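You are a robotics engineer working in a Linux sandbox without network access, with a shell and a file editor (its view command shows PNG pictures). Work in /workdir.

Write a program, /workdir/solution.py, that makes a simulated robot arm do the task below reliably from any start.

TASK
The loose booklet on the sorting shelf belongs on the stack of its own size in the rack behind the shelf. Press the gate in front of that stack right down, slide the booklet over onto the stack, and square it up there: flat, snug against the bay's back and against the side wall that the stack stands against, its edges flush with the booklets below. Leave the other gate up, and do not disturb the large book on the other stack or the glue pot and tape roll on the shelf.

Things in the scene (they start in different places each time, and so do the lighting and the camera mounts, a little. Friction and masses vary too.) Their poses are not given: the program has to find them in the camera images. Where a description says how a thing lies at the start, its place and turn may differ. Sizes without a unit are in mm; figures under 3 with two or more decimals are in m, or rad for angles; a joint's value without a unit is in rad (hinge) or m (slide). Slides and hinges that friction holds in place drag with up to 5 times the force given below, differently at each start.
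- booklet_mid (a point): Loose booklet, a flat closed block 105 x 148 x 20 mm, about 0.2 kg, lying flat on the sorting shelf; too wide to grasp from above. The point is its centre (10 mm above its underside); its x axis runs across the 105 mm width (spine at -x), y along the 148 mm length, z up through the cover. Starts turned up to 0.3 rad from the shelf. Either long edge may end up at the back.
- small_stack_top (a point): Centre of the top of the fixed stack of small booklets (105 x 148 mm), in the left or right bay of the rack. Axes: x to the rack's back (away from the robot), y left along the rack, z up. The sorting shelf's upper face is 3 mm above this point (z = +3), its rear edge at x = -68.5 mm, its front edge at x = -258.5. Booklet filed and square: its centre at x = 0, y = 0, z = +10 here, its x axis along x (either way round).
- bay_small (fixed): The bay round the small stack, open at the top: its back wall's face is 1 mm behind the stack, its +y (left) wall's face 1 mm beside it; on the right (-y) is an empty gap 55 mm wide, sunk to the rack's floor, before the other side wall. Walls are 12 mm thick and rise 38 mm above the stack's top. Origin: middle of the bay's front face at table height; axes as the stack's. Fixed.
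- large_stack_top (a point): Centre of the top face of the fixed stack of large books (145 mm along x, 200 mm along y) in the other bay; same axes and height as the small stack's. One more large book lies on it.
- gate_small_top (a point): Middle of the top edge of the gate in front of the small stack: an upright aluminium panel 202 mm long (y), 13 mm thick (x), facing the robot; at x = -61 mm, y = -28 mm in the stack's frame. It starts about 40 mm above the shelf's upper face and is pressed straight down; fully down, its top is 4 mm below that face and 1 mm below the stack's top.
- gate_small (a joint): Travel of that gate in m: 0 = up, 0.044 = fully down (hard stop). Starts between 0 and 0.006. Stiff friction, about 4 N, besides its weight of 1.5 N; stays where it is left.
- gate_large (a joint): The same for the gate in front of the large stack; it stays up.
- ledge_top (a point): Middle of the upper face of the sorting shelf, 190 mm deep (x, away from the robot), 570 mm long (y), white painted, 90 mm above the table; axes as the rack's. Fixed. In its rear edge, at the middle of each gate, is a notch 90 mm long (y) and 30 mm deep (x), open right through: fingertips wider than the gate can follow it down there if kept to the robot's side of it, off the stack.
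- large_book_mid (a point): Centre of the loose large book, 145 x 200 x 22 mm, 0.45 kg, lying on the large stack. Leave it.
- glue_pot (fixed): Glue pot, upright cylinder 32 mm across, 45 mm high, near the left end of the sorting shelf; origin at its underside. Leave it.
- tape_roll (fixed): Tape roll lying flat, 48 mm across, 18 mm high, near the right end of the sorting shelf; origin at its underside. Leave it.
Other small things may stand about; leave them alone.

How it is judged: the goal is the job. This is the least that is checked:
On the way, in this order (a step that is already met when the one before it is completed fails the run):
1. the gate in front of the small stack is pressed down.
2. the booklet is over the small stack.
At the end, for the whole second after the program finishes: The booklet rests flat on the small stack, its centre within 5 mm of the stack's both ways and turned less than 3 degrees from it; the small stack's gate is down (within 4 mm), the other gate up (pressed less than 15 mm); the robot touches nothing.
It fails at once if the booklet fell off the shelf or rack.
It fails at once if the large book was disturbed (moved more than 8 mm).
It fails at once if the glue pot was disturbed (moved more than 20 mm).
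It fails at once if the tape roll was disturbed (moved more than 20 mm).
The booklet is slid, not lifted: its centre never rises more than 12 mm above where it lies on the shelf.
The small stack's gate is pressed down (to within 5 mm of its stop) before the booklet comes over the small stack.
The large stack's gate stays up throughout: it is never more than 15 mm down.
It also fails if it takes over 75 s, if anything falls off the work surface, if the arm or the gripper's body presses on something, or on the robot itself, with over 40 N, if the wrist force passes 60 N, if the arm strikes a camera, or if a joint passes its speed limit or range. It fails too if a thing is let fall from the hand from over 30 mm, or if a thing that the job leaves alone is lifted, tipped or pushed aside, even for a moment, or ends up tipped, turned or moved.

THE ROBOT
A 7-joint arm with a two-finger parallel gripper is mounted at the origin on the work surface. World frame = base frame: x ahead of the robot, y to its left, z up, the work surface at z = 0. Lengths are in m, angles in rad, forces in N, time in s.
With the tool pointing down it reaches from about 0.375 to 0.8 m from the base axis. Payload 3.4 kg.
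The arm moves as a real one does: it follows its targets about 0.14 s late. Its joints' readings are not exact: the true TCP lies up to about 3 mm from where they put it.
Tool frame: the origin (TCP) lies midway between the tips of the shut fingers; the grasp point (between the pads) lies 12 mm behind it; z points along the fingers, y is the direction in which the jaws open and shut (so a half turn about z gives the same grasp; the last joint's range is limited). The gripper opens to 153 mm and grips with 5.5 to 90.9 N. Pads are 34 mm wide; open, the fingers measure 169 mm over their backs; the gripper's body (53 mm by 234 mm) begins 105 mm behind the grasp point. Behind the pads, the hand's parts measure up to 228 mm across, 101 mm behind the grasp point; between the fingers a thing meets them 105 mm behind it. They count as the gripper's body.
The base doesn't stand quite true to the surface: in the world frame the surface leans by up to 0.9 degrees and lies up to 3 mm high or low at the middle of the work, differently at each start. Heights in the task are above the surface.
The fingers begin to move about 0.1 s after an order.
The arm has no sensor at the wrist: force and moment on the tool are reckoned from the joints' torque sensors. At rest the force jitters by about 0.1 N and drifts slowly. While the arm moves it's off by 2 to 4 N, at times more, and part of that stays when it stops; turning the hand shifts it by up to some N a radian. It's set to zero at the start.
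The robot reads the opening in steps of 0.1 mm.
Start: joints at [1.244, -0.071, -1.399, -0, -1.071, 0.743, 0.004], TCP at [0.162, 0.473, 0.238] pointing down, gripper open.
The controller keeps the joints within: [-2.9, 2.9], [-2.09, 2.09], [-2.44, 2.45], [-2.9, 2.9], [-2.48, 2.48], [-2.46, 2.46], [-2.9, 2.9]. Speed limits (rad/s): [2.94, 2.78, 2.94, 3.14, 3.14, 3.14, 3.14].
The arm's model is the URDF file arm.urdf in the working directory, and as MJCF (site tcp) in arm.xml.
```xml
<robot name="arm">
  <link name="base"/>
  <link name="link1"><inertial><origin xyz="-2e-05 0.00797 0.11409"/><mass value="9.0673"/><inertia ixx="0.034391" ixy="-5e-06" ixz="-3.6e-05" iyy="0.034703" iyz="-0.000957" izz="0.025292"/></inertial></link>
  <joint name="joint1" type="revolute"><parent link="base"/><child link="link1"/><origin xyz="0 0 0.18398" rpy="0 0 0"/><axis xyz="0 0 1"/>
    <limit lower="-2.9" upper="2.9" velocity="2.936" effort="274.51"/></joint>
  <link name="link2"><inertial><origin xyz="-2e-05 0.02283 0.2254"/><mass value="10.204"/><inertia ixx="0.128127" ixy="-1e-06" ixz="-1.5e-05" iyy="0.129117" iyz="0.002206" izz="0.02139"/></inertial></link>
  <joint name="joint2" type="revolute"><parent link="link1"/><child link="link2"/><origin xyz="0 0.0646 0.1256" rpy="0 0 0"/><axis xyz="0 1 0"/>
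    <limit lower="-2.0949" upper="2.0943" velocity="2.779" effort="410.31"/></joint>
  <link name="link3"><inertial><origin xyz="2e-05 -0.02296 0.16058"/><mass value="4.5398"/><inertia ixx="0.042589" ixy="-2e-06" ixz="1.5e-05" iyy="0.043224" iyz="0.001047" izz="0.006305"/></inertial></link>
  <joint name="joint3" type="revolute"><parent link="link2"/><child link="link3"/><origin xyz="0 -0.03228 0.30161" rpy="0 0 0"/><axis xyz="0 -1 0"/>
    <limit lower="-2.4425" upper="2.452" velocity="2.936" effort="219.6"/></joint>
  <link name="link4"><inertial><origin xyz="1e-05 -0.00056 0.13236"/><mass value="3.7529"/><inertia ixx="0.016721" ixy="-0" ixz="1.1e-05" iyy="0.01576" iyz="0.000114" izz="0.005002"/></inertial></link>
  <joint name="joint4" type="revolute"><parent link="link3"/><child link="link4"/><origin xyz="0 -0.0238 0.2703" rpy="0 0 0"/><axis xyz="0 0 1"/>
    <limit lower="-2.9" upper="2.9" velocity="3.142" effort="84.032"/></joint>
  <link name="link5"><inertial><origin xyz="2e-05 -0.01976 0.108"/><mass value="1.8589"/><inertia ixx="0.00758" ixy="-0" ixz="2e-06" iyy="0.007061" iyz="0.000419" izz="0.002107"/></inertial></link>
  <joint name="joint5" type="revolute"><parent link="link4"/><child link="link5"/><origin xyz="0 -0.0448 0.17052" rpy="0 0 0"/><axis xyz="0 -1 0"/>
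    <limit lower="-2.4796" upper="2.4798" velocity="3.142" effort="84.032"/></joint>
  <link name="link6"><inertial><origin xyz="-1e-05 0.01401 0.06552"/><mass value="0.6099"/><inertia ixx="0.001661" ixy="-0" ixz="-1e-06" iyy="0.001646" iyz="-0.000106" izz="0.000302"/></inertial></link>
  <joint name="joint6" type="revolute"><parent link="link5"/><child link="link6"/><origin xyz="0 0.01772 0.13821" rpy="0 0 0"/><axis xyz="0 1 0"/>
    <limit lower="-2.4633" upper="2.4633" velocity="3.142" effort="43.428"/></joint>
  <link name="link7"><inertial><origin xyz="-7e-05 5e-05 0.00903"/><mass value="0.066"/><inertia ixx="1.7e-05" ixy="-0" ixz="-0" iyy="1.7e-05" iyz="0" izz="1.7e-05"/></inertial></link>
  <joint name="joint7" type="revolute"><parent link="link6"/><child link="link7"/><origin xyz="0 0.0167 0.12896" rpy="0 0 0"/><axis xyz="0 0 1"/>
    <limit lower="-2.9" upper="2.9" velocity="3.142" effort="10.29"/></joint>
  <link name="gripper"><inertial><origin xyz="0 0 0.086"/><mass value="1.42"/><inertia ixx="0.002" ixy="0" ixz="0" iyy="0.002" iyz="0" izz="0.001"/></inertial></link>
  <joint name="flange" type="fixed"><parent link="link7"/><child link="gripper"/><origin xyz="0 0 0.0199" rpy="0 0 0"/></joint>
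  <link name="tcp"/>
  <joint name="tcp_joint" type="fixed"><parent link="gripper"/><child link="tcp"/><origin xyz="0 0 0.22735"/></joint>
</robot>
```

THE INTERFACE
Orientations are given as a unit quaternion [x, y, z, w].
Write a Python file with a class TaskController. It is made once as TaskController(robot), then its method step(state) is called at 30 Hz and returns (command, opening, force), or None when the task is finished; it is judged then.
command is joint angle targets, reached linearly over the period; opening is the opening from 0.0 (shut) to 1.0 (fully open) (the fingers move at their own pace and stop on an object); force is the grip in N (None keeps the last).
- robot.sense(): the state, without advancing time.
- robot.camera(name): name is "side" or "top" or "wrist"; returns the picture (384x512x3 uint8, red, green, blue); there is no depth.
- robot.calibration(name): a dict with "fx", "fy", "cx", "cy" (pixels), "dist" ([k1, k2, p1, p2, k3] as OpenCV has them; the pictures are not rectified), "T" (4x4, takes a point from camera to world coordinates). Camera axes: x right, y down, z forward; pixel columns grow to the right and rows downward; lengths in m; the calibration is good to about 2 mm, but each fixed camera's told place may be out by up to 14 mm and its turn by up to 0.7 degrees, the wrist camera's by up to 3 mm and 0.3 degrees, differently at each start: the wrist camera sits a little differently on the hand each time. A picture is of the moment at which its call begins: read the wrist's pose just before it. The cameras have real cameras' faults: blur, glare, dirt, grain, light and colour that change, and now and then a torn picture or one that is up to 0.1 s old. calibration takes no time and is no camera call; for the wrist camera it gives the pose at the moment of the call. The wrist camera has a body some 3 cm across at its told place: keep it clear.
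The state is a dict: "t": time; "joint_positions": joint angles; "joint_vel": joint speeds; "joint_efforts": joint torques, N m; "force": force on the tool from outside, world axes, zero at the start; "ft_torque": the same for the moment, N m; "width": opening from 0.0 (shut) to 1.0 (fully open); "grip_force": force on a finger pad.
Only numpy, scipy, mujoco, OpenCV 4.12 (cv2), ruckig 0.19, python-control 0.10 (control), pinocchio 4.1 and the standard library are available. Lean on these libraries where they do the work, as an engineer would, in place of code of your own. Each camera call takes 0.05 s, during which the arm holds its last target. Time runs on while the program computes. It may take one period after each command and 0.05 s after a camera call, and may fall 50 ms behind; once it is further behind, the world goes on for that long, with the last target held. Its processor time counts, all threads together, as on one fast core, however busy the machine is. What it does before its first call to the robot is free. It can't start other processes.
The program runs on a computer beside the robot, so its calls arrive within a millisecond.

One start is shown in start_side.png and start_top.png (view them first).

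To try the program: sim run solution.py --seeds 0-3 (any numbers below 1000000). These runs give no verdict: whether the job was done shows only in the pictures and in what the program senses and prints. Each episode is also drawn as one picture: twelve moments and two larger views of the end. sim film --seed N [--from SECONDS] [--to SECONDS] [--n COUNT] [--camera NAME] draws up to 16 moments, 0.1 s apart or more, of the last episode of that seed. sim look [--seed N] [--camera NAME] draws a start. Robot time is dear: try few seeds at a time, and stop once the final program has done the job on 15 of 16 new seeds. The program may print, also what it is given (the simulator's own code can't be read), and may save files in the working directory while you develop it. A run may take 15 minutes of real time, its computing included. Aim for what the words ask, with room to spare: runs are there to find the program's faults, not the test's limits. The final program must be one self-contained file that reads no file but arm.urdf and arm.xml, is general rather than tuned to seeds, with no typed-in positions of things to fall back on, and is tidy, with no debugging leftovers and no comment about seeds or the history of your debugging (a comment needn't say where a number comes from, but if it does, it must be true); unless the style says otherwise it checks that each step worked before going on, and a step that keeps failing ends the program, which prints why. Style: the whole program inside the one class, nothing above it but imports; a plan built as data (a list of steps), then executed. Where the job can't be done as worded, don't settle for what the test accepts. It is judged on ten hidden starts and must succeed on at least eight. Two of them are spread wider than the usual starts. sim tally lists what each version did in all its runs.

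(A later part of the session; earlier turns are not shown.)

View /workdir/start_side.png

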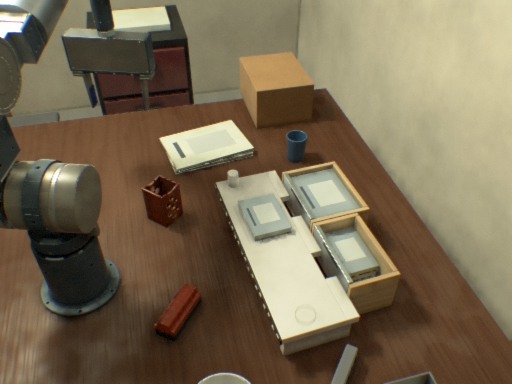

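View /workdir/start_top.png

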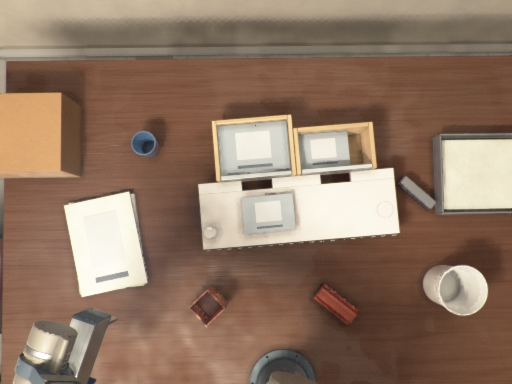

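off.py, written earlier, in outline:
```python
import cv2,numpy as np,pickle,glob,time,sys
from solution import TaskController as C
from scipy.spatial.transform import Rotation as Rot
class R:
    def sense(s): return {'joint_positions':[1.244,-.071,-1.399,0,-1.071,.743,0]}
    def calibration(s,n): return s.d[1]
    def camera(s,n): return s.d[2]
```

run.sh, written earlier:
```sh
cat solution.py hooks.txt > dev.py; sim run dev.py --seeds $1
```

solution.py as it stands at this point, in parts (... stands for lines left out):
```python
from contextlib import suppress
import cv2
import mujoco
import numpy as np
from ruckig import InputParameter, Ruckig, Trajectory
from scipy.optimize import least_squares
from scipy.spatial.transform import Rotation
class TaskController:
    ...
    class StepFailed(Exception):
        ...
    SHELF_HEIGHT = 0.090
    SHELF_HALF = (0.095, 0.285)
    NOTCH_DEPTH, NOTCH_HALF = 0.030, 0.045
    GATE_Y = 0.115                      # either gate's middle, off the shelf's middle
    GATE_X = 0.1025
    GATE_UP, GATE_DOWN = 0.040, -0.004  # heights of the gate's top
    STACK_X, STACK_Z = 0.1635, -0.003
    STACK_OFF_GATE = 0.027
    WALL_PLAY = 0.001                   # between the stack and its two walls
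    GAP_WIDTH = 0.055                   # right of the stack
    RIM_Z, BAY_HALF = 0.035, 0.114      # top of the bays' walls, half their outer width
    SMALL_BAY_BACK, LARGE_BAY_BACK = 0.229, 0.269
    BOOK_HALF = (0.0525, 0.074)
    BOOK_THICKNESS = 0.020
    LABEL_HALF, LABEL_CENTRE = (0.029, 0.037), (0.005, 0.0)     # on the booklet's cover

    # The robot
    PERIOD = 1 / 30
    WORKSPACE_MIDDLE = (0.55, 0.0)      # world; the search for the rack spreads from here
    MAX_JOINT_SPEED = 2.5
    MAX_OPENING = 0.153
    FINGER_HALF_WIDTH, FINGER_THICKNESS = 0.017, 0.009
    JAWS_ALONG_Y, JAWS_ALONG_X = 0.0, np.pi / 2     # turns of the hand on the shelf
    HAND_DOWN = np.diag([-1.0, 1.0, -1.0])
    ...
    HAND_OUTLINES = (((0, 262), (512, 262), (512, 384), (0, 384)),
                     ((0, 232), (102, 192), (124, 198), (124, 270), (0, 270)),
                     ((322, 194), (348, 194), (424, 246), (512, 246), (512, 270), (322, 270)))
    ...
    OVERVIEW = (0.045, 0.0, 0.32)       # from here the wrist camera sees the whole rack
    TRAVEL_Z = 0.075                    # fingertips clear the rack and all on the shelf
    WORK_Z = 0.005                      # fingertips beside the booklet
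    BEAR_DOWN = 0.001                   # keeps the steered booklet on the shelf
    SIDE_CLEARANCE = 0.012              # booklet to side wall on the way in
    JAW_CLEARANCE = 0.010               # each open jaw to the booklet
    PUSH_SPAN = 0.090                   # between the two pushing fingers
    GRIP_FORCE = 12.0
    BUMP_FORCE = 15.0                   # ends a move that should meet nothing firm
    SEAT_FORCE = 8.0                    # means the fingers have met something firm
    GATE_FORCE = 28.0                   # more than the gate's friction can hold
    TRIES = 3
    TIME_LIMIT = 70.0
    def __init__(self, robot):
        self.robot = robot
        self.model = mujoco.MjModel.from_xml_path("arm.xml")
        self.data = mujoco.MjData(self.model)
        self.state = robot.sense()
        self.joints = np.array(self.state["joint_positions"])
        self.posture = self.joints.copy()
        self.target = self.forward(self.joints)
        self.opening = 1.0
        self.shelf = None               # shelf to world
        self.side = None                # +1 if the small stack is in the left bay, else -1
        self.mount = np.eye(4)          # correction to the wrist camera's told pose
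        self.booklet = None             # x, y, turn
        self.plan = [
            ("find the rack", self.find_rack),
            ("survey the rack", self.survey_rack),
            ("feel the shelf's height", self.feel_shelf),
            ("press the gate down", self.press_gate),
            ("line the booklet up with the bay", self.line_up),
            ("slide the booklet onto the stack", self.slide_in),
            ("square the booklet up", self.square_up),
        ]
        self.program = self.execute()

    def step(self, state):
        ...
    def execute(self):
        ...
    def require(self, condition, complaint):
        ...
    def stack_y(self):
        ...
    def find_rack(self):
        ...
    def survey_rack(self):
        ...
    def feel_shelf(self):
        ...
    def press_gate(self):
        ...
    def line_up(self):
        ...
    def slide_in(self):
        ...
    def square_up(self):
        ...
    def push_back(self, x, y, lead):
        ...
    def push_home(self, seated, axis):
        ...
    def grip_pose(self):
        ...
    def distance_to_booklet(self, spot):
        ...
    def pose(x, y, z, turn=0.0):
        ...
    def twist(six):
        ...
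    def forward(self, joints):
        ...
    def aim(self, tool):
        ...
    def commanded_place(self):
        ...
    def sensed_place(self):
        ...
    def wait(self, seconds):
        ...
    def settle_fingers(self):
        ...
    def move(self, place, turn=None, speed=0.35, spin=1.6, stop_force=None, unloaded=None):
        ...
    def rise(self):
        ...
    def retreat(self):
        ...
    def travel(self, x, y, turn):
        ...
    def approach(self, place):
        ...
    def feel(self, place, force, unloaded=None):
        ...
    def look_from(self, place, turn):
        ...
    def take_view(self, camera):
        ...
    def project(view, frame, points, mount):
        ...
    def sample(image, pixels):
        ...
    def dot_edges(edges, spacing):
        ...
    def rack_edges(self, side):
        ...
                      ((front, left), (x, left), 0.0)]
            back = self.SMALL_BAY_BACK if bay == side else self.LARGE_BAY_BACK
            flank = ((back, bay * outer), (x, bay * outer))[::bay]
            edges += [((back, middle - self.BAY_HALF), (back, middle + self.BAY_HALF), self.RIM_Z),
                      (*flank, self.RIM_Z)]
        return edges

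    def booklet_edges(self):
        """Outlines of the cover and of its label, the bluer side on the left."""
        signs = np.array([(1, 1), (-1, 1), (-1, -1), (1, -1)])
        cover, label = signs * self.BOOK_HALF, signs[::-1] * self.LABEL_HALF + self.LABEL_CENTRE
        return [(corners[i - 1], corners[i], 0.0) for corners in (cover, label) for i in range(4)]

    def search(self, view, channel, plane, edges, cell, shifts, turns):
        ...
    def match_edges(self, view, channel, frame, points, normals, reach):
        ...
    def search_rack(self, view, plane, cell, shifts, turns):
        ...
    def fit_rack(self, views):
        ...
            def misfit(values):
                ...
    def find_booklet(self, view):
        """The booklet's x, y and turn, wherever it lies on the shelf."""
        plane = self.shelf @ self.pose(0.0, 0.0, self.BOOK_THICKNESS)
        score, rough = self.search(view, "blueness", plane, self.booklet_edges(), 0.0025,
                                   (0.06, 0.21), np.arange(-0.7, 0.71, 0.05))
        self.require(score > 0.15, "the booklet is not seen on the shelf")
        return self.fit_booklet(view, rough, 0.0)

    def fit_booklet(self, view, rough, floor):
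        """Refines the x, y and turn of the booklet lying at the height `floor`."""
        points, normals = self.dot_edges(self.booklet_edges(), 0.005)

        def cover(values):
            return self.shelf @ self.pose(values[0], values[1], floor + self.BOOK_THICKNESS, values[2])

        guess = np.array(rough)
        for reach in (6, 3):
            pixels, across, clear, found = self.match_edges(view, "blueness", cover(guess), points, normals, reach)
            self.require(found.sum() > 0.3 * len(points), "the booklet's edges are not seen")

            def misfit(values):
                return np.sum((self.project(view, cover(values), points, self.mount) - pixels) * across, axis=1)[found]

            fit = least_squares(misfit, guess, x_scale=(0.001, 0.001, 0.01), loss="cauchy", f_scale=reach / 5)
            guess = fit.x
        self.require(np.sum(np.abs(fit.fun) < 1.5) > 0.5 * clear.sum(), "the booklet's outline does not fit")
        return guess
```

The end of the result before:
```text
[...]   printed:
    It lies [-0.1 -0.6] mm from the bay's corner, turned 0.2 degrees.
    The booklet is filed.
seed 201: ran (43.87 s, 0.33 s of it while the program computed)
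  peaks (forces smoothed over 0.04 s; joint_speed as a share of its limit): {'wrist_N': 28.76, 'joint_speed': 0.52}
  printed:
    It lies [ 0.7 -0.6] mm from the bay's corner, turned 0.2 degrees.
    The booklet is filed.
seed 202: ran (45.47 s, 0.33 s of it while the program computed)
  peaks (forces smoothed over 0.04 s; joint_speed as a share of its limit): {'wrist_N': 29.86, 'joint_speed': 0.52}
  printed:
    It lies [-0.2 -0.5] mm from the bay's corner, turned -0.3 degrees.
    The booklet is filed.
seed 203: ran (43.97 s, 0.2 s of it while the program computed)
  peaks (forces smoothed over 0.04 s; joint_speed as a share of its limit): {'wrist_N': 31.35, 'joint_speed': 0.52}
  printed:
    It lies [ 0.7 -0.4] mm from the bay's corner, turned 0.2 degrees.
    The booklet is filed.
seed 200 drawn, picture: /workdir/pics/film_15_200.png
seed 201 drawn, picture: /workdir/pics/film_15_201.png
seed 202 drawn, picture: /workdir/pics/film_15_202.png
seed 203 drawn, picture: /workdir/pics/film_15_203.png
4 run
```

```bash
cd /workdir; sim run solution.py --seeds 204-207 | grep -v drawn;  sim run solution.py --seeds 208-211 | grep -v drawn
```

```text
seed 204: ran (43.85 s, 0.28 s of it while the program computed)
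  peaks (forces smoothed over 0.04 s; joint_speed as a share of its limit): {'wrist_N': 31.55, 'joint_speed': 0.52}
  printed:
    It lies [-1.4 -1. ] mm from the bay's corner, turned -0.2 degrees.
    The booklet is filed.
seed 205: ran (44.58 s, 0.32 s of it while the program computed)
  peaks (forces smoothed over 0.04 s; joint_speed as a share of its limit): {'wrist_N': 29.0, 'joint_speed': 0.52}
  printed:
    It lies [-1.4 -0.3] mm from the bay's corner, turned -0.0 degrees.
    The booklet is filed.
seed 206: ran (44.36 s, 0.29 s of it while the program computed)
  peaks (forces smoothed over 0.04 s; joint_speed as a share of its limit): {'wrist_N': 31.52, 'joint_speed': 0.52}
  printed:
    It lies [-0.2 -0.5] mm from the bay's corner, turned -0.2 degrees.
    The booklet is filed.
seed 207: ran (43.41 s, 0.28 s of it while the program computed)
  peaks (forces smoothed over 0.04 s; joint_speed as a share of its limit): {'wrist_N': 29.29, 'joint_speed': 0.52}
  printed:
    It lies [-0.6 -0.7] mm from the bay's corner, turned -0.0 degrees.
    The booklet is filed.
4 run
seed 208: ran (44.64 s, 0.47 s of it while the program computed)
  peaks (forces smoothed over 0.04 s; joint_speed as a share of its limit): {'wrist_N': 29.38, 'joint_speed': 0.52}
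  printed:
    It lies [-0.6 -0.6] mm from the bay's corner, turned -0.0 degrees.
    The booklet is filed.
seed 209: ran (44.3 s, 0.33 s of it while the program computed)
  peaks (forces smoothed over 0.04 s; joint_speed as a share of its limit): {'wrist_N': 31.29, 'joint_speed': 0.52}
  printed:
    It lies [-1.6 -0.7] mm from the bay's corner, turned 0.1 degrees.
    The booklet is filed.
seed 210: ran (45.79 s, 0.46 s of it while the program computed)
  peaks (forces smoothed over 0.04 s; joint_speed as a share of its limit): {'wrist_N': 30.09, 'joint_speed': 0.52}
  printed:
    It lies [-2.  -0.2] mm from the bay's corner, turned -0.3 degrees.
    The booklet is filed.
seed 211: ran (44.88 s, 0.28 s of it while the program computed)
  peaks (forces smoothed over 0.04 s; joint_speed as a share of its limit): {'wrist_N': 30.2, 'joint_speed': 0.52}
  printed:
    It lies [-0.6 -0.5] mm from the bay's corner, turned -0.1 degrees.
    The booklet is filed.
4 run
```

```bash
cd /workdir; sim run solution.py --seeds 212-215 | grep -v drawn; python3 -c "
import cv2,numpy as np,glob
im=[cv2.imread(glob.glob(f'pics/film_*_{s}.png')[0]) for s in range(200,216)]
w=[cv2.putText(i[720:1010,40:560].copy(),str(200+k),(5,20),0,.7,(0,255,255),2) for k,i in enumerate(im)]
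cv2.imwrite('m.png',np.vstack([np.hstack(w[i*4:i*4+4]) for i in range(4)]))
t=[np.hstack([cv2.resize(i[50:205,90:260],None,fx=1.5,fy=1.5),cv2.resize(i[500:655,990:1160],None,fx=1.5,fy=1.5)]) for i in im]
cv2.imwrite('m2.png',np.vstack([np.hstack(t[i*4:i*4+4]) for i in range(4)]))"; sim tally
```

View /workdir/m.png

View /workdir/m2.png

```text
seed 212: ran (44.53 s, 0.26 s of it while the program computed)
  peaks (forces smoothed over 0.04 s; joint_speed as a share of its limit): {'wrist_N': 29.86, 'joint_speed': 0.52}
  printed:
    It lies [-1.  -0.6] mm from the bay's corner, turned 0.1 degrees.
    The booklet is filed.
seed 213: ran (44.2 s, 0.27 s of it while the program computed)
  peaks (forces smoothed over 0.04 s; joint_speed as a share of its limit): {'wrist_N': 29.69, 'joint_speed': 0.52}
  printed:
    It lies [-1.2 -0.2] mm from the bay's corner, turned 0.1 degrees.
    The booklet is filed.
seed 214: ran (46.08 s, 0.18 s of it while the program computed)
  peaks (forces smoothed over 0.04 s; joint_speed as a share of its limit): {'wrist_N': 30.42, 'joint_speed': 0.52}
  printed:
    It lies [-0.9 -1.2] mm from the bay's corner, turned -0.4 degrees.
    The booklet is filed.
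seed 215: ran (43.35 s, 0.25 s of it while the program computed)
  peaks (forces smoothed over 0.04 s; joint_speed as a share of its limit): {'wrist_N': 31.51, 'joint_speed': 0.52}
  printed:
    It lies [-0.1 -0.5] mm from the bay's corner, turned -0.3 degrees.
    The booklet is filed.
4 run
version 1, probe.py: 1 runs, on seeds 0; peak wrist force 0 N, highest fall 0 mm, largest shift of a thing to be left alone 0 mm
version 2, probe.py: 3 runs, on seeds 1-2,9; peak wrist force 2 N, highest fall 0 mm, largest shift of a thing to be left alone 0 mm
version 3, dev.py: 1 runs, on seeds 1; peak wrist force 35 N, highest fall 0 mm, largest shift of a thing to be left alone 0 mm
version 4, dev.py: 2 runs, on seeds 2-3; peak wrist force 29 N, highest fall 0 mm, largest shift of a thing to be left alone 0 mm
version 5, dev.py: 4 runs, on seeds 100-103; peak wrist force 31 N, highest fall 0 mm, largest shift of a thing to be left alone 0 mm
version 6, solution.py as it stands: 16 runs, on seeds 200-215; peak wrist force 32 N, highest fall 0 mm, largest shift of a thing to be left alone 0 mm
```

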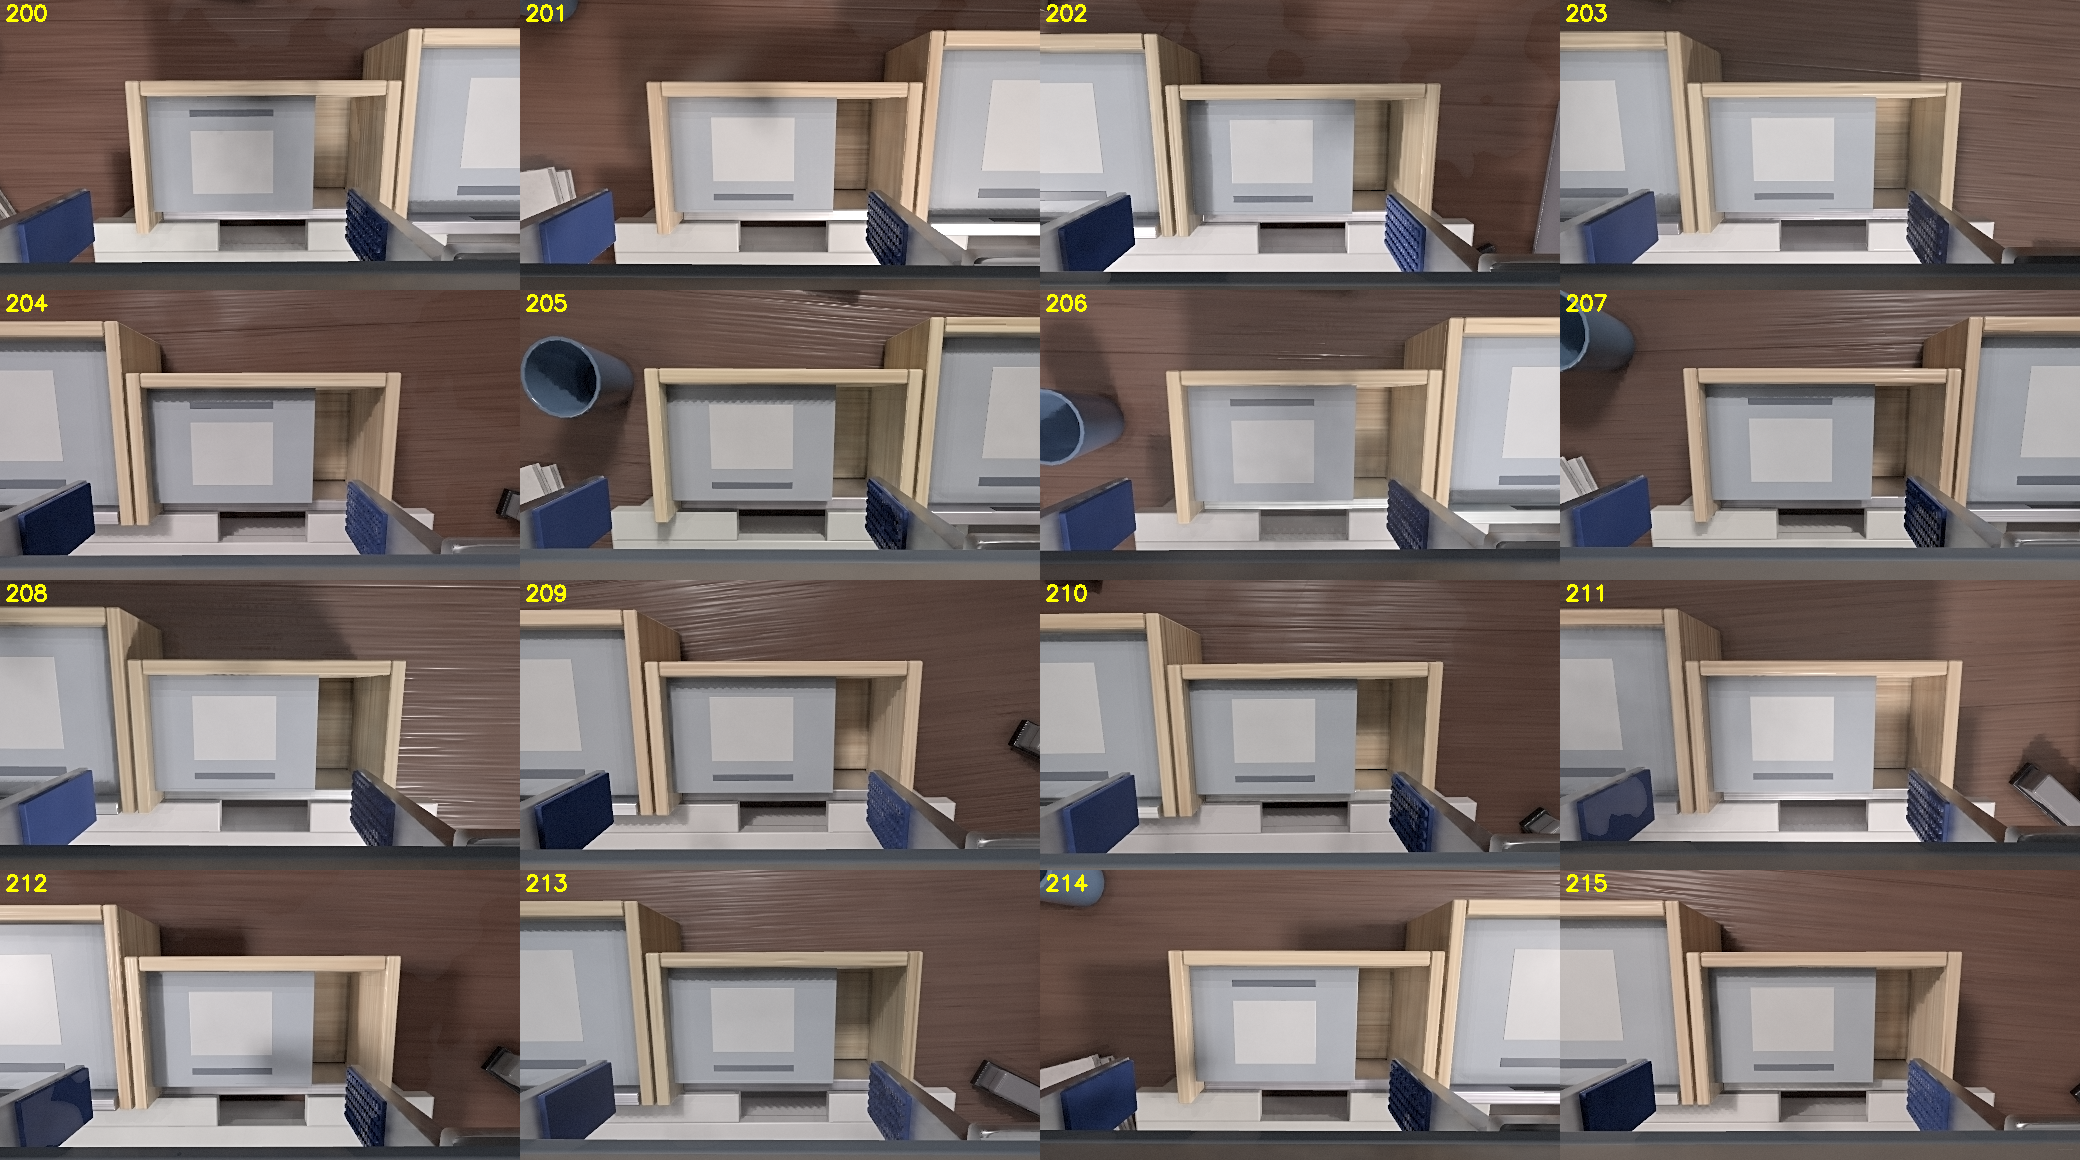

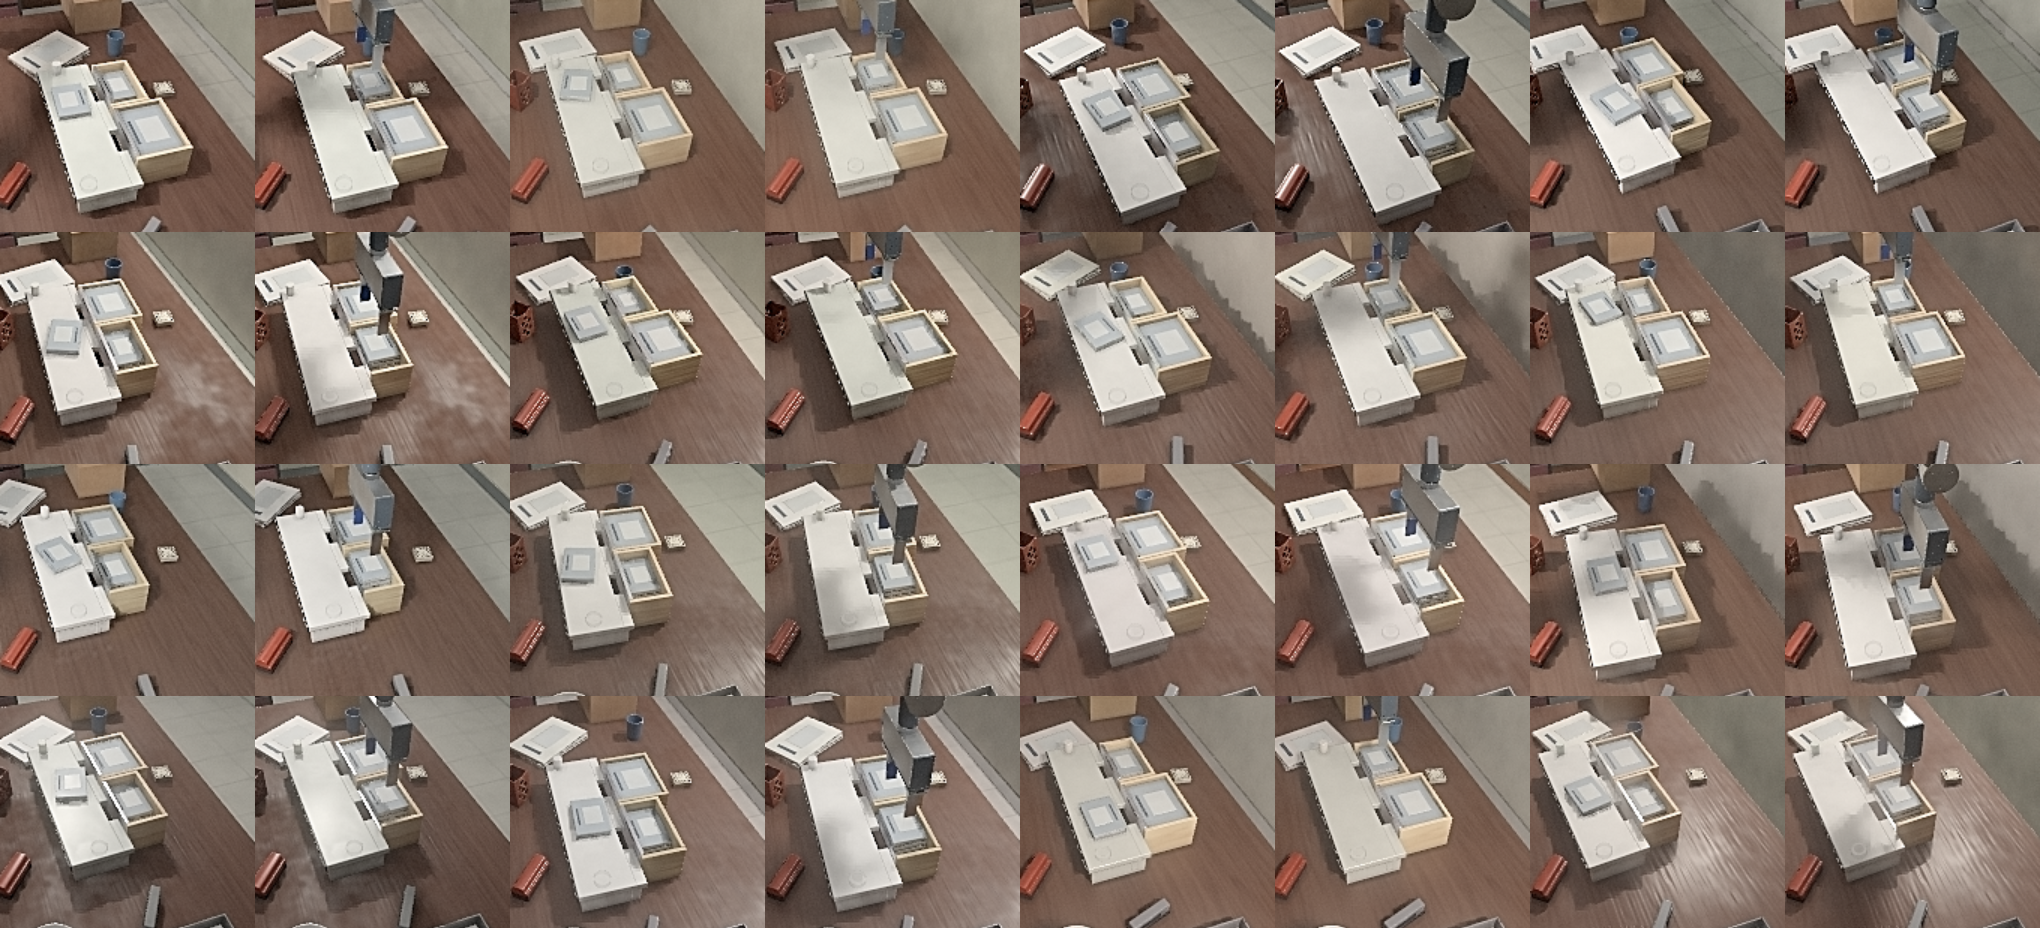

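```bash
cd /workdir; cat > off3.py <<'E'
from off import *
def both(c,v,ro,fl):
    out=[]
    for sg in (1,-1):
        c.LABEL_CENTRE=(sg*.005,0)
        try: out.append(c.find_booklet(v) if fl==0 else c.fit_booklet(v,ro,fl))
        except Exception as e: out.append(np.full(3,np.nan))
    m=''
    if fl==0:
        P=c.shelf@c.pose(out[0][0],out[0][1],.02,out[0][2]); sc=[]
        for sg in (1,-1):
            c.LABEL_CENTRE=(sg*.005,0)
            sc.append([round(c.search(v,'blueness',P@c.pose(dx,0,0),c.booklet_edges(),.0025,(.0026,.0026),[0.])[0],2) for dx in (0,.01*-sg)])
        m=sc
    print(fl,(out[1]-out[0])*1000,m)
for f in sorted(glob.glob('data/r*.pk')):
    L,V=pickle.load(open(f,'rb')); c=C(R())
    for v,c.shelf,c.mount,ro,fl in V: both(c,v,ro,fl)
E
python3 off3.py
```

```text
0.0 [ 0.0256 -0.019  -0.472 ] [[0.57, 0.34], [0.46, 0.35]]
0.0 [10.1555 -0.0045 -2.2326] [[0.62, 0.34], [0.49, 0.47]]
0.0 [-0.5612  0.1263  1.2583] [[0.54, 0.37], [0.48, 0.45]]
0.0 [-1.1741 -0.0292  1.4299] [[0.64, 0.41], [0.56, 0.47]]
-0.003 [-0.7986 -0.0043  0.2141] 
0.0 [-2.1476 -0.2818 -3.82  ] [[0.61, 0.45], [0.55, 0.48]]
0.0 [-0.3265 -0.0449 -0.2821] [[0.66, 0.38], [0.58, 0.53]]
-0.003 [-0.1457 -0.0359  0.0978] 
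0.0 [-0.7185  0.0835 -1.6097] [[0.49, 0.46], [0.57, 0.35]]
0.0 [-0.1616  0.0254  0.3847] [[0.54, 0.41], [0.6, 0.39]]
-0.003 [-1.1142  0.0264  0.8118] 
0.0 [-0.3991 -0.0891 -1.7291] [[0.63, 0.43], [0.57, 0.48]]
0.0 [-0.2515 -0.0015 -0.136 ] [[0.68, 0.41], [0.6, 0.55]]
-0.003 [-0.2407 -0.0102  1.1847] 
0.0 [-0.2469  0.0287 -1.8593] [[0.57, 0.4], [0.5, 0.43]]
0.0 [-0.2405 -0.0169 -0.0679] [[0.66, 0.36], [0.56, 0.49]]
-0.003 [-0.6197 -0.0259 -0.7035] 
0.0 [-0.1996 -0.0464  0.0323] [[0.64, 0.44], [0.58, 0.51]]
0.0 [-1.3597  0.0032  2.2242] [[0.67, 0.44], [0.6, 0.5]]
-0.003 [-1.6147  0.025  -6.0698]
```

```bash
cd /workdir; python3 - <<'E'
s=open('solution.py').read()
s=s.replace('''    def booklet_edges(self):
        """Outlines of the cover and of its label, the bluer side on the left."""''','''    def booklet_edges(self, facing):
        """Outlines of the cover and of its label, the bluer side on the left."""''')
s=s.replace('''        cover, label = signs * self.BOOK_HALF, signs[::-1] * self.LABEL_HALF + self.LABEL_CENTRE
''','''        cover = signs * self.BOOK_HALF
        label = signs[::-1] * self.LABEL_HALF + (facing * self.LABEL_SHIFT, 0.0)
''')
s=s.replace("LABEL_HALF, LABEL_CENTRE = (0.029, 0.037), (0.005, 0.0)     # on the booklet's cover","LABEL_HALF = (0.029, 0.037)         # the label on the booklet's cover\n    LABEL_SHIFT = 0.005                 # off the cover's middle, away from the spine")
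a=s.index('        score, rough = self.search(view, "blueness"'); b=s.index('        self.require(score > 0.15, "the booklet is not')
s=s[:a]+'''        found = {facing: self.search(view, "blueness", plane, self.booklet_edges(facing), 0.0025,
                                     (0.06, 0.21), np.arange(-0.7, 0.71, 0.05))
                 for facing in (1, -1)}
        self.facing = max(found, key=lambda key: found[key][0])
        score, rough = found[self.facing]
'''+s[b:]
s=s.replace("self.dot_edges(self.booklet_edges(), 0.005)","self.dot_edges(self.booklet_edges(self.facing), 0.005)")
s=s.replace('''wherever it lies on the shelf."""''','''wherever and whichever way round it lies on the shelf."""''')
s=s.replace('''        self.plan = [''','''        self.facing = None              # +1 if the booklet's spine is to the front, else -1
        self.plan = [''')
open('solution.py','w').write(s)
E
cat > off3.py <<'E'
from off import *
for f in sorted(glob.glob('data/r*.pk')):
    L,V=pickle.load(open(f,'rb')); c=C(R())
    for v,c.shelf,c.mount,ro,fl in V:
        b=c.find_booklet(v) if fl==0 else c.fit_booklet(v,ro,fl); print(c.facing,np.round(b*1000,1),end=' | ')
    print()
E
python3 off3.py; awk 'length>120' solution.py; sim run solution.py --seeds 300-303 | grep -v drawn
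```

```text
1 [  -8.    63.  -289.6] | 1 [  2.2 131.3  -0.4] | 
1 [   7.7   49.5 -229.5] | 1 [  2.1 -99.4  -4.8] | 1 [164.1 -87.5   2.1] | 
1 [-17.9  29.  102.7] | 1 [  1.3 -97.8   0.2] | 1 [163.  -88.   -3.6] | 
-1 [-19.7  88.3 -65.5] | -1 [  1.1 130.2  -0.1] | -1 [163.8 142.1  -4.9] | 
1 [ -7.5  37.  197.9] | 1 [  1.2 130.6  -1. ] | 1 [164.4 142.3  -2.5] | 
1 [ -21.9   65.9 -178.5] | 1 [  1.  130.7   0.1] | 1 [165.2 142.2  -8.6] | 
1 [-15.   23.5 261.7] | 1 [  2.1 130.5   2.7] | 1 [164.8 142.1   5.2] | 
seed 300: ran (44.72 s, 0.45 s of it while the program computed)
  peaks (forces smoothed over 0.04 s; joint_speed as a share of its limit): {'wrist_N': 30.0, 'joint_speed': 0.52}
  printed:
    It lies [ 0.3 -0.5] mm from the bay's corner, turned 0.1 degrees.
    The booklet is filed.
seed 301: ran (44.1 s, 0.33 s of it while the program computed)
  peaks (forces smoothed over 0.04 s; joint_speed as a share of its limit): {'wrist_N': 30.39, 'joint_speed': 0.52}
  printed:
    It lies [-1.1 -0.7] mm from the bay's corner, turned -0.0 degrees.
    The booklet is filed.
seed 302: ran (44.36 s, 0.46 s of it while the program computed)
  peaks (forces smoothed over 0.04 s; joint_speed as a share of its limit): {'wrist_N': 27.96, 'joint_speed': 0.52}
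  printed:
    It lies [-1.3 -0.5] mm from the bay's corner, turned -0.1 degrees.
    The booklet is filed.
seed 303: ran (45.75 s, 0.32 s of it while the program computed)
  peaks (forces smoothed over 0.04 s; joint_speed as a share of its limit): {'wrist_N': 30.96, 'joint_speed': 0.52}
  printed:
    It lies [-1.8 -0.9] mm from the bay's corner, turned -0.1 degrees.
    The booklet is filed.
4 run
```

```bash
cd /workdir; for r in 304-307 308-311 312-315; do sim run solution.py --seeds $r | grep -v -e drawn -e printed: | tee o.txt; grep -q -e Could -e Stopped o.txt && break; done; python3 -c "
import cv2,numpy as np,glob
im=[cv2.imread(glob.glob(f'pics/film_*_{s}.png')[0]) for s in range(300,316)]
w=[cv2.putText(i[720:1010,40:560].copy(),str(300+k),(5,20),0,.7,(0,255,255),2) for k,i in enumerate(im)]
cv2.imwrite('m.png',np.vstack([np.hstack(w[i*4:i*4+4]) for i in range(4)]))"; sim tally | tail -2; sed -n 260,400p solution.py
```

View /workdir/m.png

```text
seed 304: ran (45.32 s, 0.28 s of it while the program computed)
  peaks (forces smoothed over 0.04 s; joint_speed as a share of its limit): {'wrist_N': 28.94, 'joint_speed': 0.52}
    It lies [-0.8 -0.8] mm from the bay's corner, turned 0.1 degrees.
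    The booklet is filed.
seed 305: ran (43.87 s, 0.33 s of it while the program computed)
  peaks (forces smoothed over 0.04 s; joint_speed as a share of its limit): {'wrist_N': 30.25, 'joint_speed': 0.52}
    It lies [ 0.  -0.7] mm from the bay's corner, turned 0.2 degrees.
    The booklet is filed.
seed 306: ran (45.27 s, 0.27 s of it while the program computed)
  peaks (forces smoothed over 0.04 s; joint_speed as a share of its limit): {'wrist_N': 30.09, 'joint_speed': 0.52}
    It lies [-0.5 -0.6] mm from the bay's corner, turned 0.3 degrees.
    The booklet is filed.
seed 307: ran (44.88 s, 0.24 s of it while the program computed)
  peaks (forces smoothed over 0.04 s; joint_speed as a share of its limit): {'wrist_N': 31.45, 'joint_speed': 0.52}
    It lies [-1.1 -0.6] mm from the bay's corner, turned -0.2 degrees.
    The booklet is filed.
4 run
seed 308: ran (43.99 s, 0.26 s of it while the program computed)
  peaks (forces smoothed over 0.04 s; joint_speed as a share of its limit): {'wrist_N': 31.58, 'joint_speed': 0.52}
    It lies [-1.5 -0.6] mm from the bay's corner, turned -0.1 degrees.
    The booklet is filed.
seed 309: ran (45.69 s, 0.29 s of it while the program computed)
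  peaks (forces smoothed over 0.04 s; joint_speed as a share of its limit): {'wrist_N': 29.49, 'joint_speed': 0.52}
    It lies [-1.5 -0.3] mm from the bay's corner, turned -0.1 degrees.
    The booklet is filed.
seed 310: ran (44.39 s, 0.26 s of it while the program computed)
  peaks (forces smoothed over 0.04 s; joint_speed as a share of its limit): {'wrist_N': 30.75, 'joint_speed': 0.52}
    It lies [-1.5 -0.2] mm from the bay's corner, turned -0.3 degrees.
    The booklet is filed.
seed 311: ran (44.33 s, 0.3 s of it while the program computed)
  peaks (forces smoothed over 0.04 s; joint_speed as a share of its limit): {'wrist_N': 31.17, 'joint_speed': 0.52}
    It lies [-1.6 -0.9] mm from the bay's corner, turned -0.1 degrees.
    The booklet is filed.
4 run
seed 312: ran (43.8 s, 0.27 s of it while the program computed)
  peaks (forces smoothed over 0.04 s; joint_speed as a share of its limit): {'wrist_N': 30.72, 'joint_speed': 0.52}
    It lies [-0.2 -0.4] mm from the bay's corner, turned 0.1 degrees.
    The booklet is filed.
seed 313: ran (45.33 s, 0.36 s of it while the program computed)
  peaks (forces smoothed over 0.04 s; joint_speed as a share of its limit): {'wrist_N': 30.73, 'joint_speed': 0.52}
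    It lies [-0.5 -0.6] mm from the bay's corner, turned 0.1 degrees.
    The booklet is filed.
seed 314: ran (44.65 s, 0.28 s of it while the program computed)
  peaks (forces smoothed over 0.04 s; joint_speed as a share of its limit): {'wrist_N': 29.89, 'joint_speed': 0.52}
    It lies [-0.8 -0.2] mm from the bay's corner, turned -0.1 degrees.
    The booklet is filed.
seed 315: ran (44.59 s, 0.33 s of it while the program computed)
  peaks (forces smoothed over 0.04 s; joint_speed as a share of its limit): {'wrist_N': 29.9, 'joint_speed': 0.52}
    It lies [ 0.1 -0.9] mm from the bay's corner, turned 0.2 degrees.
    The booklet is filed.
4 run
version 6, solution.py: 16 runs, on seeds 200-215; peak wrist force 32 N, highest fall 0 mm, largest shift of a thing to be left alone 0 mm
version 7, solution.py as it stands: 16 runs, on seeds 300-315; peak wrist force 32 N, highest fall 0 mm, largest shift of a thing to be left alone 0 mm
        yield from self.rise()

    def grip_pose(self):
        """Where to straddle the booklet: at its middle, unless the rear finger would meet a gate."""
        x, y, turn = self.booklet
        rear = (x + (self.BOOK_HALF[0] + self.JAW_CLEARANCE + self.FINGER_THICKNESS) * np.cos(turn)
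                + self.FINGER_HALF_WIDTH * abs(np.sin(turn)))
        room = self.SHELF_HALF[0] - rear
        shift = np.clip(0.008 - room, 0.0, 0.6 * self.JAW_CLEARANCE)
        self.require(room + shift > 0.002, "there is no room for a finger behind it")
        return x - shift * np.cos(turn), y - shift * np.sin(turn), turn

    def distance_to_booklet(self, spot):
        x, y, turn = self.booklet
        local = self.pose(0.0, 0.0, 0.0, turn)[:2, :2].T @ (spot - (x, y))
        return np.linalg.norm(np.maximum(np.abs(local) - self.BOOK_HALF, 0.0))

    # ---------------------------------------------------------------------- moving

    @staticmethod
    def pose(x, y, z, turn=0.0):
        return TaskController.twist((x, y, z, 0.0, 0.0, turn))

    @staticmethod
    def twist(six):
        """The transform made of a shift and a rotation vector."""
        transform = np.eye(4)
        transform[:3, :3] = Rotation.from_rotvec(six[3:]).as_matrix()
        transform[:3, 3] = six[:3]
        return transform

    def forward(self, joints):
        self.data.qpos[:] = joints
        mujoco.mj_kinematics(self.model, self.data)
        tool = np.eye(4)
        tool[:3, :3] = self.data.site("tcp").xmat.reshape(3, 3)
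        tool[:3, 3] = self.data.site("tcp").xpos
        return tool

    def aim(self, tool):
        """Sets the joint targets for a nearby tool pose, keeping the arm's posture."""
        joints, jacobian = self.joints, np.zeros((6, 7))
        for _ in range(3):
            now = self.forward(joints)
            mujoco.mj_comPos(self.model, self.data)
            mujoco.mj_jacSite(self.model, self.data, jacobian[:3], jacobian[3:], self.model.site("tcp").id)
            error = np.r_[tool[:3, 3] - now[:3, 3],
                          Rotation.from_matrix(tool[:3, :3] @ now[:3, :3].T).as_rotvec()]
            inverse = jacobian.T @ np.linalg.inv(jacobian @ jacobian.T + 1e-6 * np.eye(6))
            pull = 0.03 * (self.posture - joints) * (0, 0, 0, 1, 1, 1, 0)
            joints = joints + inverse @ error + pull - inverse @ jacobian @ pull
        self.require(np.abs(joints - self.joints).max() < self.MAX_JOINT_SPEED * self.PERIOD
                     and np.all(np.abs(joints) < self.model.jnt_range[:, 1] - 0.02),
                     "the arm cannot reach there")
        self.joints, self.target = joints, tool

    def commanded_place(self):
        return np.linalg.solve(self.shelf, self.target)[:3, 3]

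    def sensed_place(self):
        return np.linalg.solve(self.shelf, self.forward(self.state["joint_positions"]))[:3, 3]

    def wait(self, seconds):
        for _ in range(round(seconds / self.PERIOD)):
            yield

    def settle_fingers(self):
        """Waits until the fingers have reached their opening or have stopped on something."""
        widths = []
        while abs(self.state["width"] - self.opening) > 0.01:
            widths.append(self.state["width"])
            if len(widths) > 8 and np.ptp(widths[-5:]) < 0.002:
                return
            yield

    def move(self, place, turn=None, speed=0.35, spin=1.6, stop_force=None, unloaded=None):
        """Moves the TCP in a straight line; False if the force against it passed `stop_force`.

        The force counts from the reading `unloaded`, or else from that at the move's start.
        """
        start, goal = self.target, self.target.copy()
        goal[:3, 3] = (self.shelf @ (*place, 1.0))[:3]
        if turn is not None:
            goal[:3, :3] = (self.shelf @ self.pose(0.0, 0.0, 0.0, turn))[:3, :3] @ self.HAND_DOWN
        shift = goal[:3, 3] - start[:3, 3]
        swing = Rotation.from_matrix(goal[:3, :3] @ start[:3, :3].T).as_rotvec()
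        length, angle = max(np.linalg.norm(shift), 1e-4), max(np.linalg.norm(swing), 1e-4)
        limits, profile = InputParameter(1), Trajectory(1)
        limits.target_position = [1.0]
        limits.max_velocity = [min(speed / length, spin / angle)]
        limits.max_acceleration = [min(1.0 / length, 5.0 / angle)]
        limits.max_jerk = [8 * limits.max_acceleration[0]]
        Ruckig(1).calculate(limits, profile)
        unloaded = self.state["force"] if unloaded is None else unloaded
        for tick in range(1, int(np.ceil(profile.duration / self.PERIOD)) + 1):
            if stop_force and (unloaded - self.state["force"]) @ shift / length > stop_force:
                self.aim(self.forward(self.state["joint_positions"]))
                return False
            share = profile.at_time(min(tick * self.PERIOD, profile.duration))[0][0]
            tool = self.twist(np.r_[start[:3, 3] + share * shift, share * swing])
            tool[:3, :3] = tool[:3, :3] @ start[:3, :3]
            self.aim(tool)
            yield
        return True

    def rise(self):
        x, y, z = self.commanded_place()
        if z < self.TRAVEL_Z - 0.001:
            yield from self.move((x, y, self.TRAVEL_Z), speed=0.2)

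    def retreat(self):
        """After a failure, lifts the fingers clear of the rack as far as the arm can."""
        if self.shelf is not None:
            with suppress(self.StepFailed):
                yield from self.rise()

    def travel(self, x, y, turn):
        yield from self.move((x, y, self.TRAVEL_Z), turn)
        yield from self.wait(0.15)

    def approach(self, place):
        free = yield from self.move(place, speed=0.08, stop_force=self.BUMP_FORCE)
        self.require(free, "the fingers met something on the way down")
        yield from self.wait(0.15)

    def feel(self, place, force, unloaded=None):
        """Creeps towards a place; returns where the TCP met the force, or None."""
        yield from self.wait(0.15)
        free = yield from self.move(place, speed=0.006, stop_force=force, unloaded=unloaded)
        return None if free else self.sensed_place()

    # ---------------------------------------------------------------------- seeing

    def look_from(self, place, turn):
        self.opening = 1.0
        yield from self.move(place, turn)
        yield from self.settle_fingers()
        yield from self.wait(0.4)
        return self.take_view("wrist")

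    def take_view(self, camera):
```

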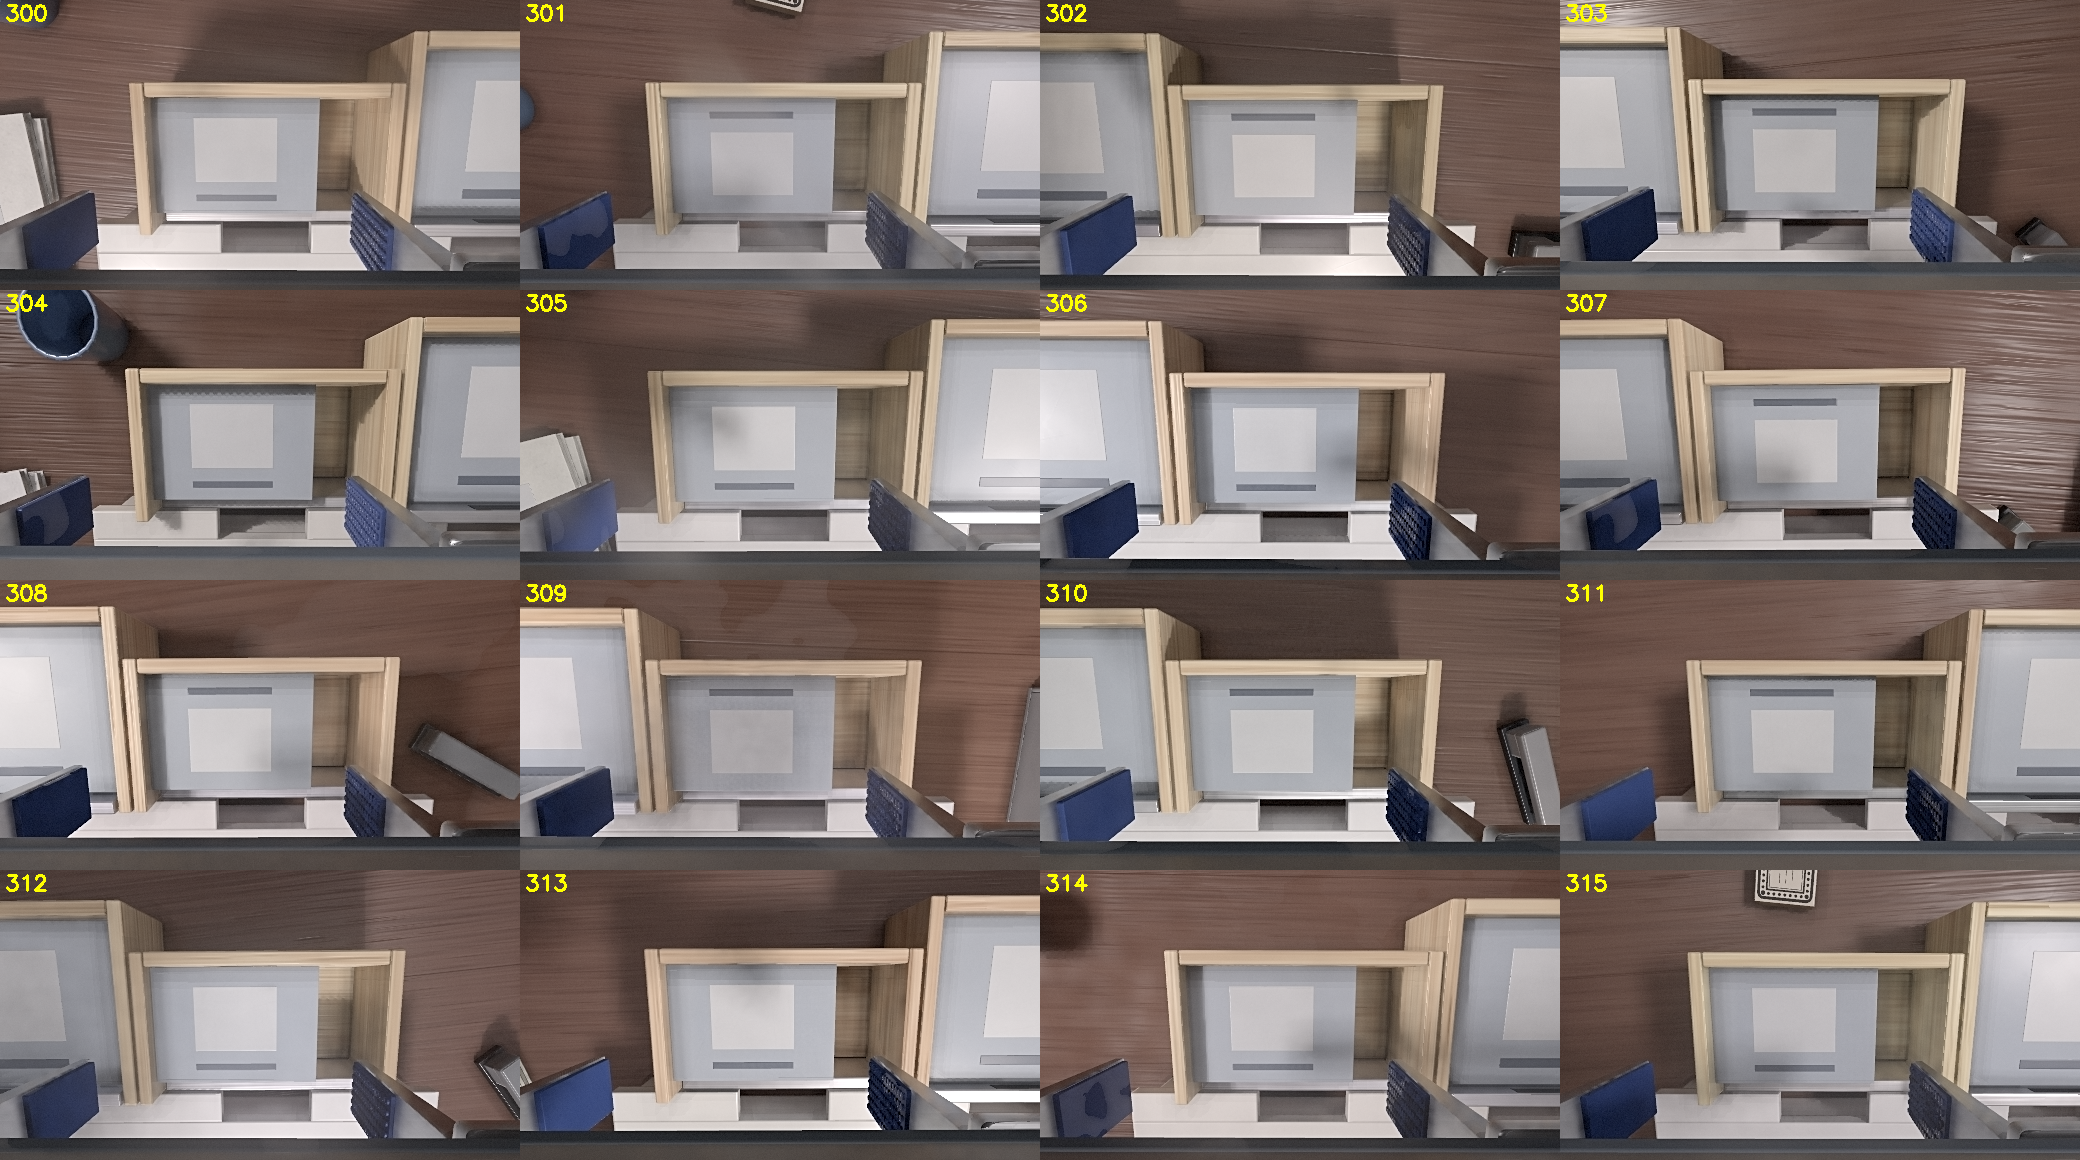

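```bash
cd /workdir; rm -rf data __pycache__ dev.py hooks.txt kin.py off*.py plot.py probe.py run.sh v0.py m.png m2.png o.txt; ls
```

```text
arm.urdf
arm.xml
pics
solution.py
start_side.png
start_top.png
```

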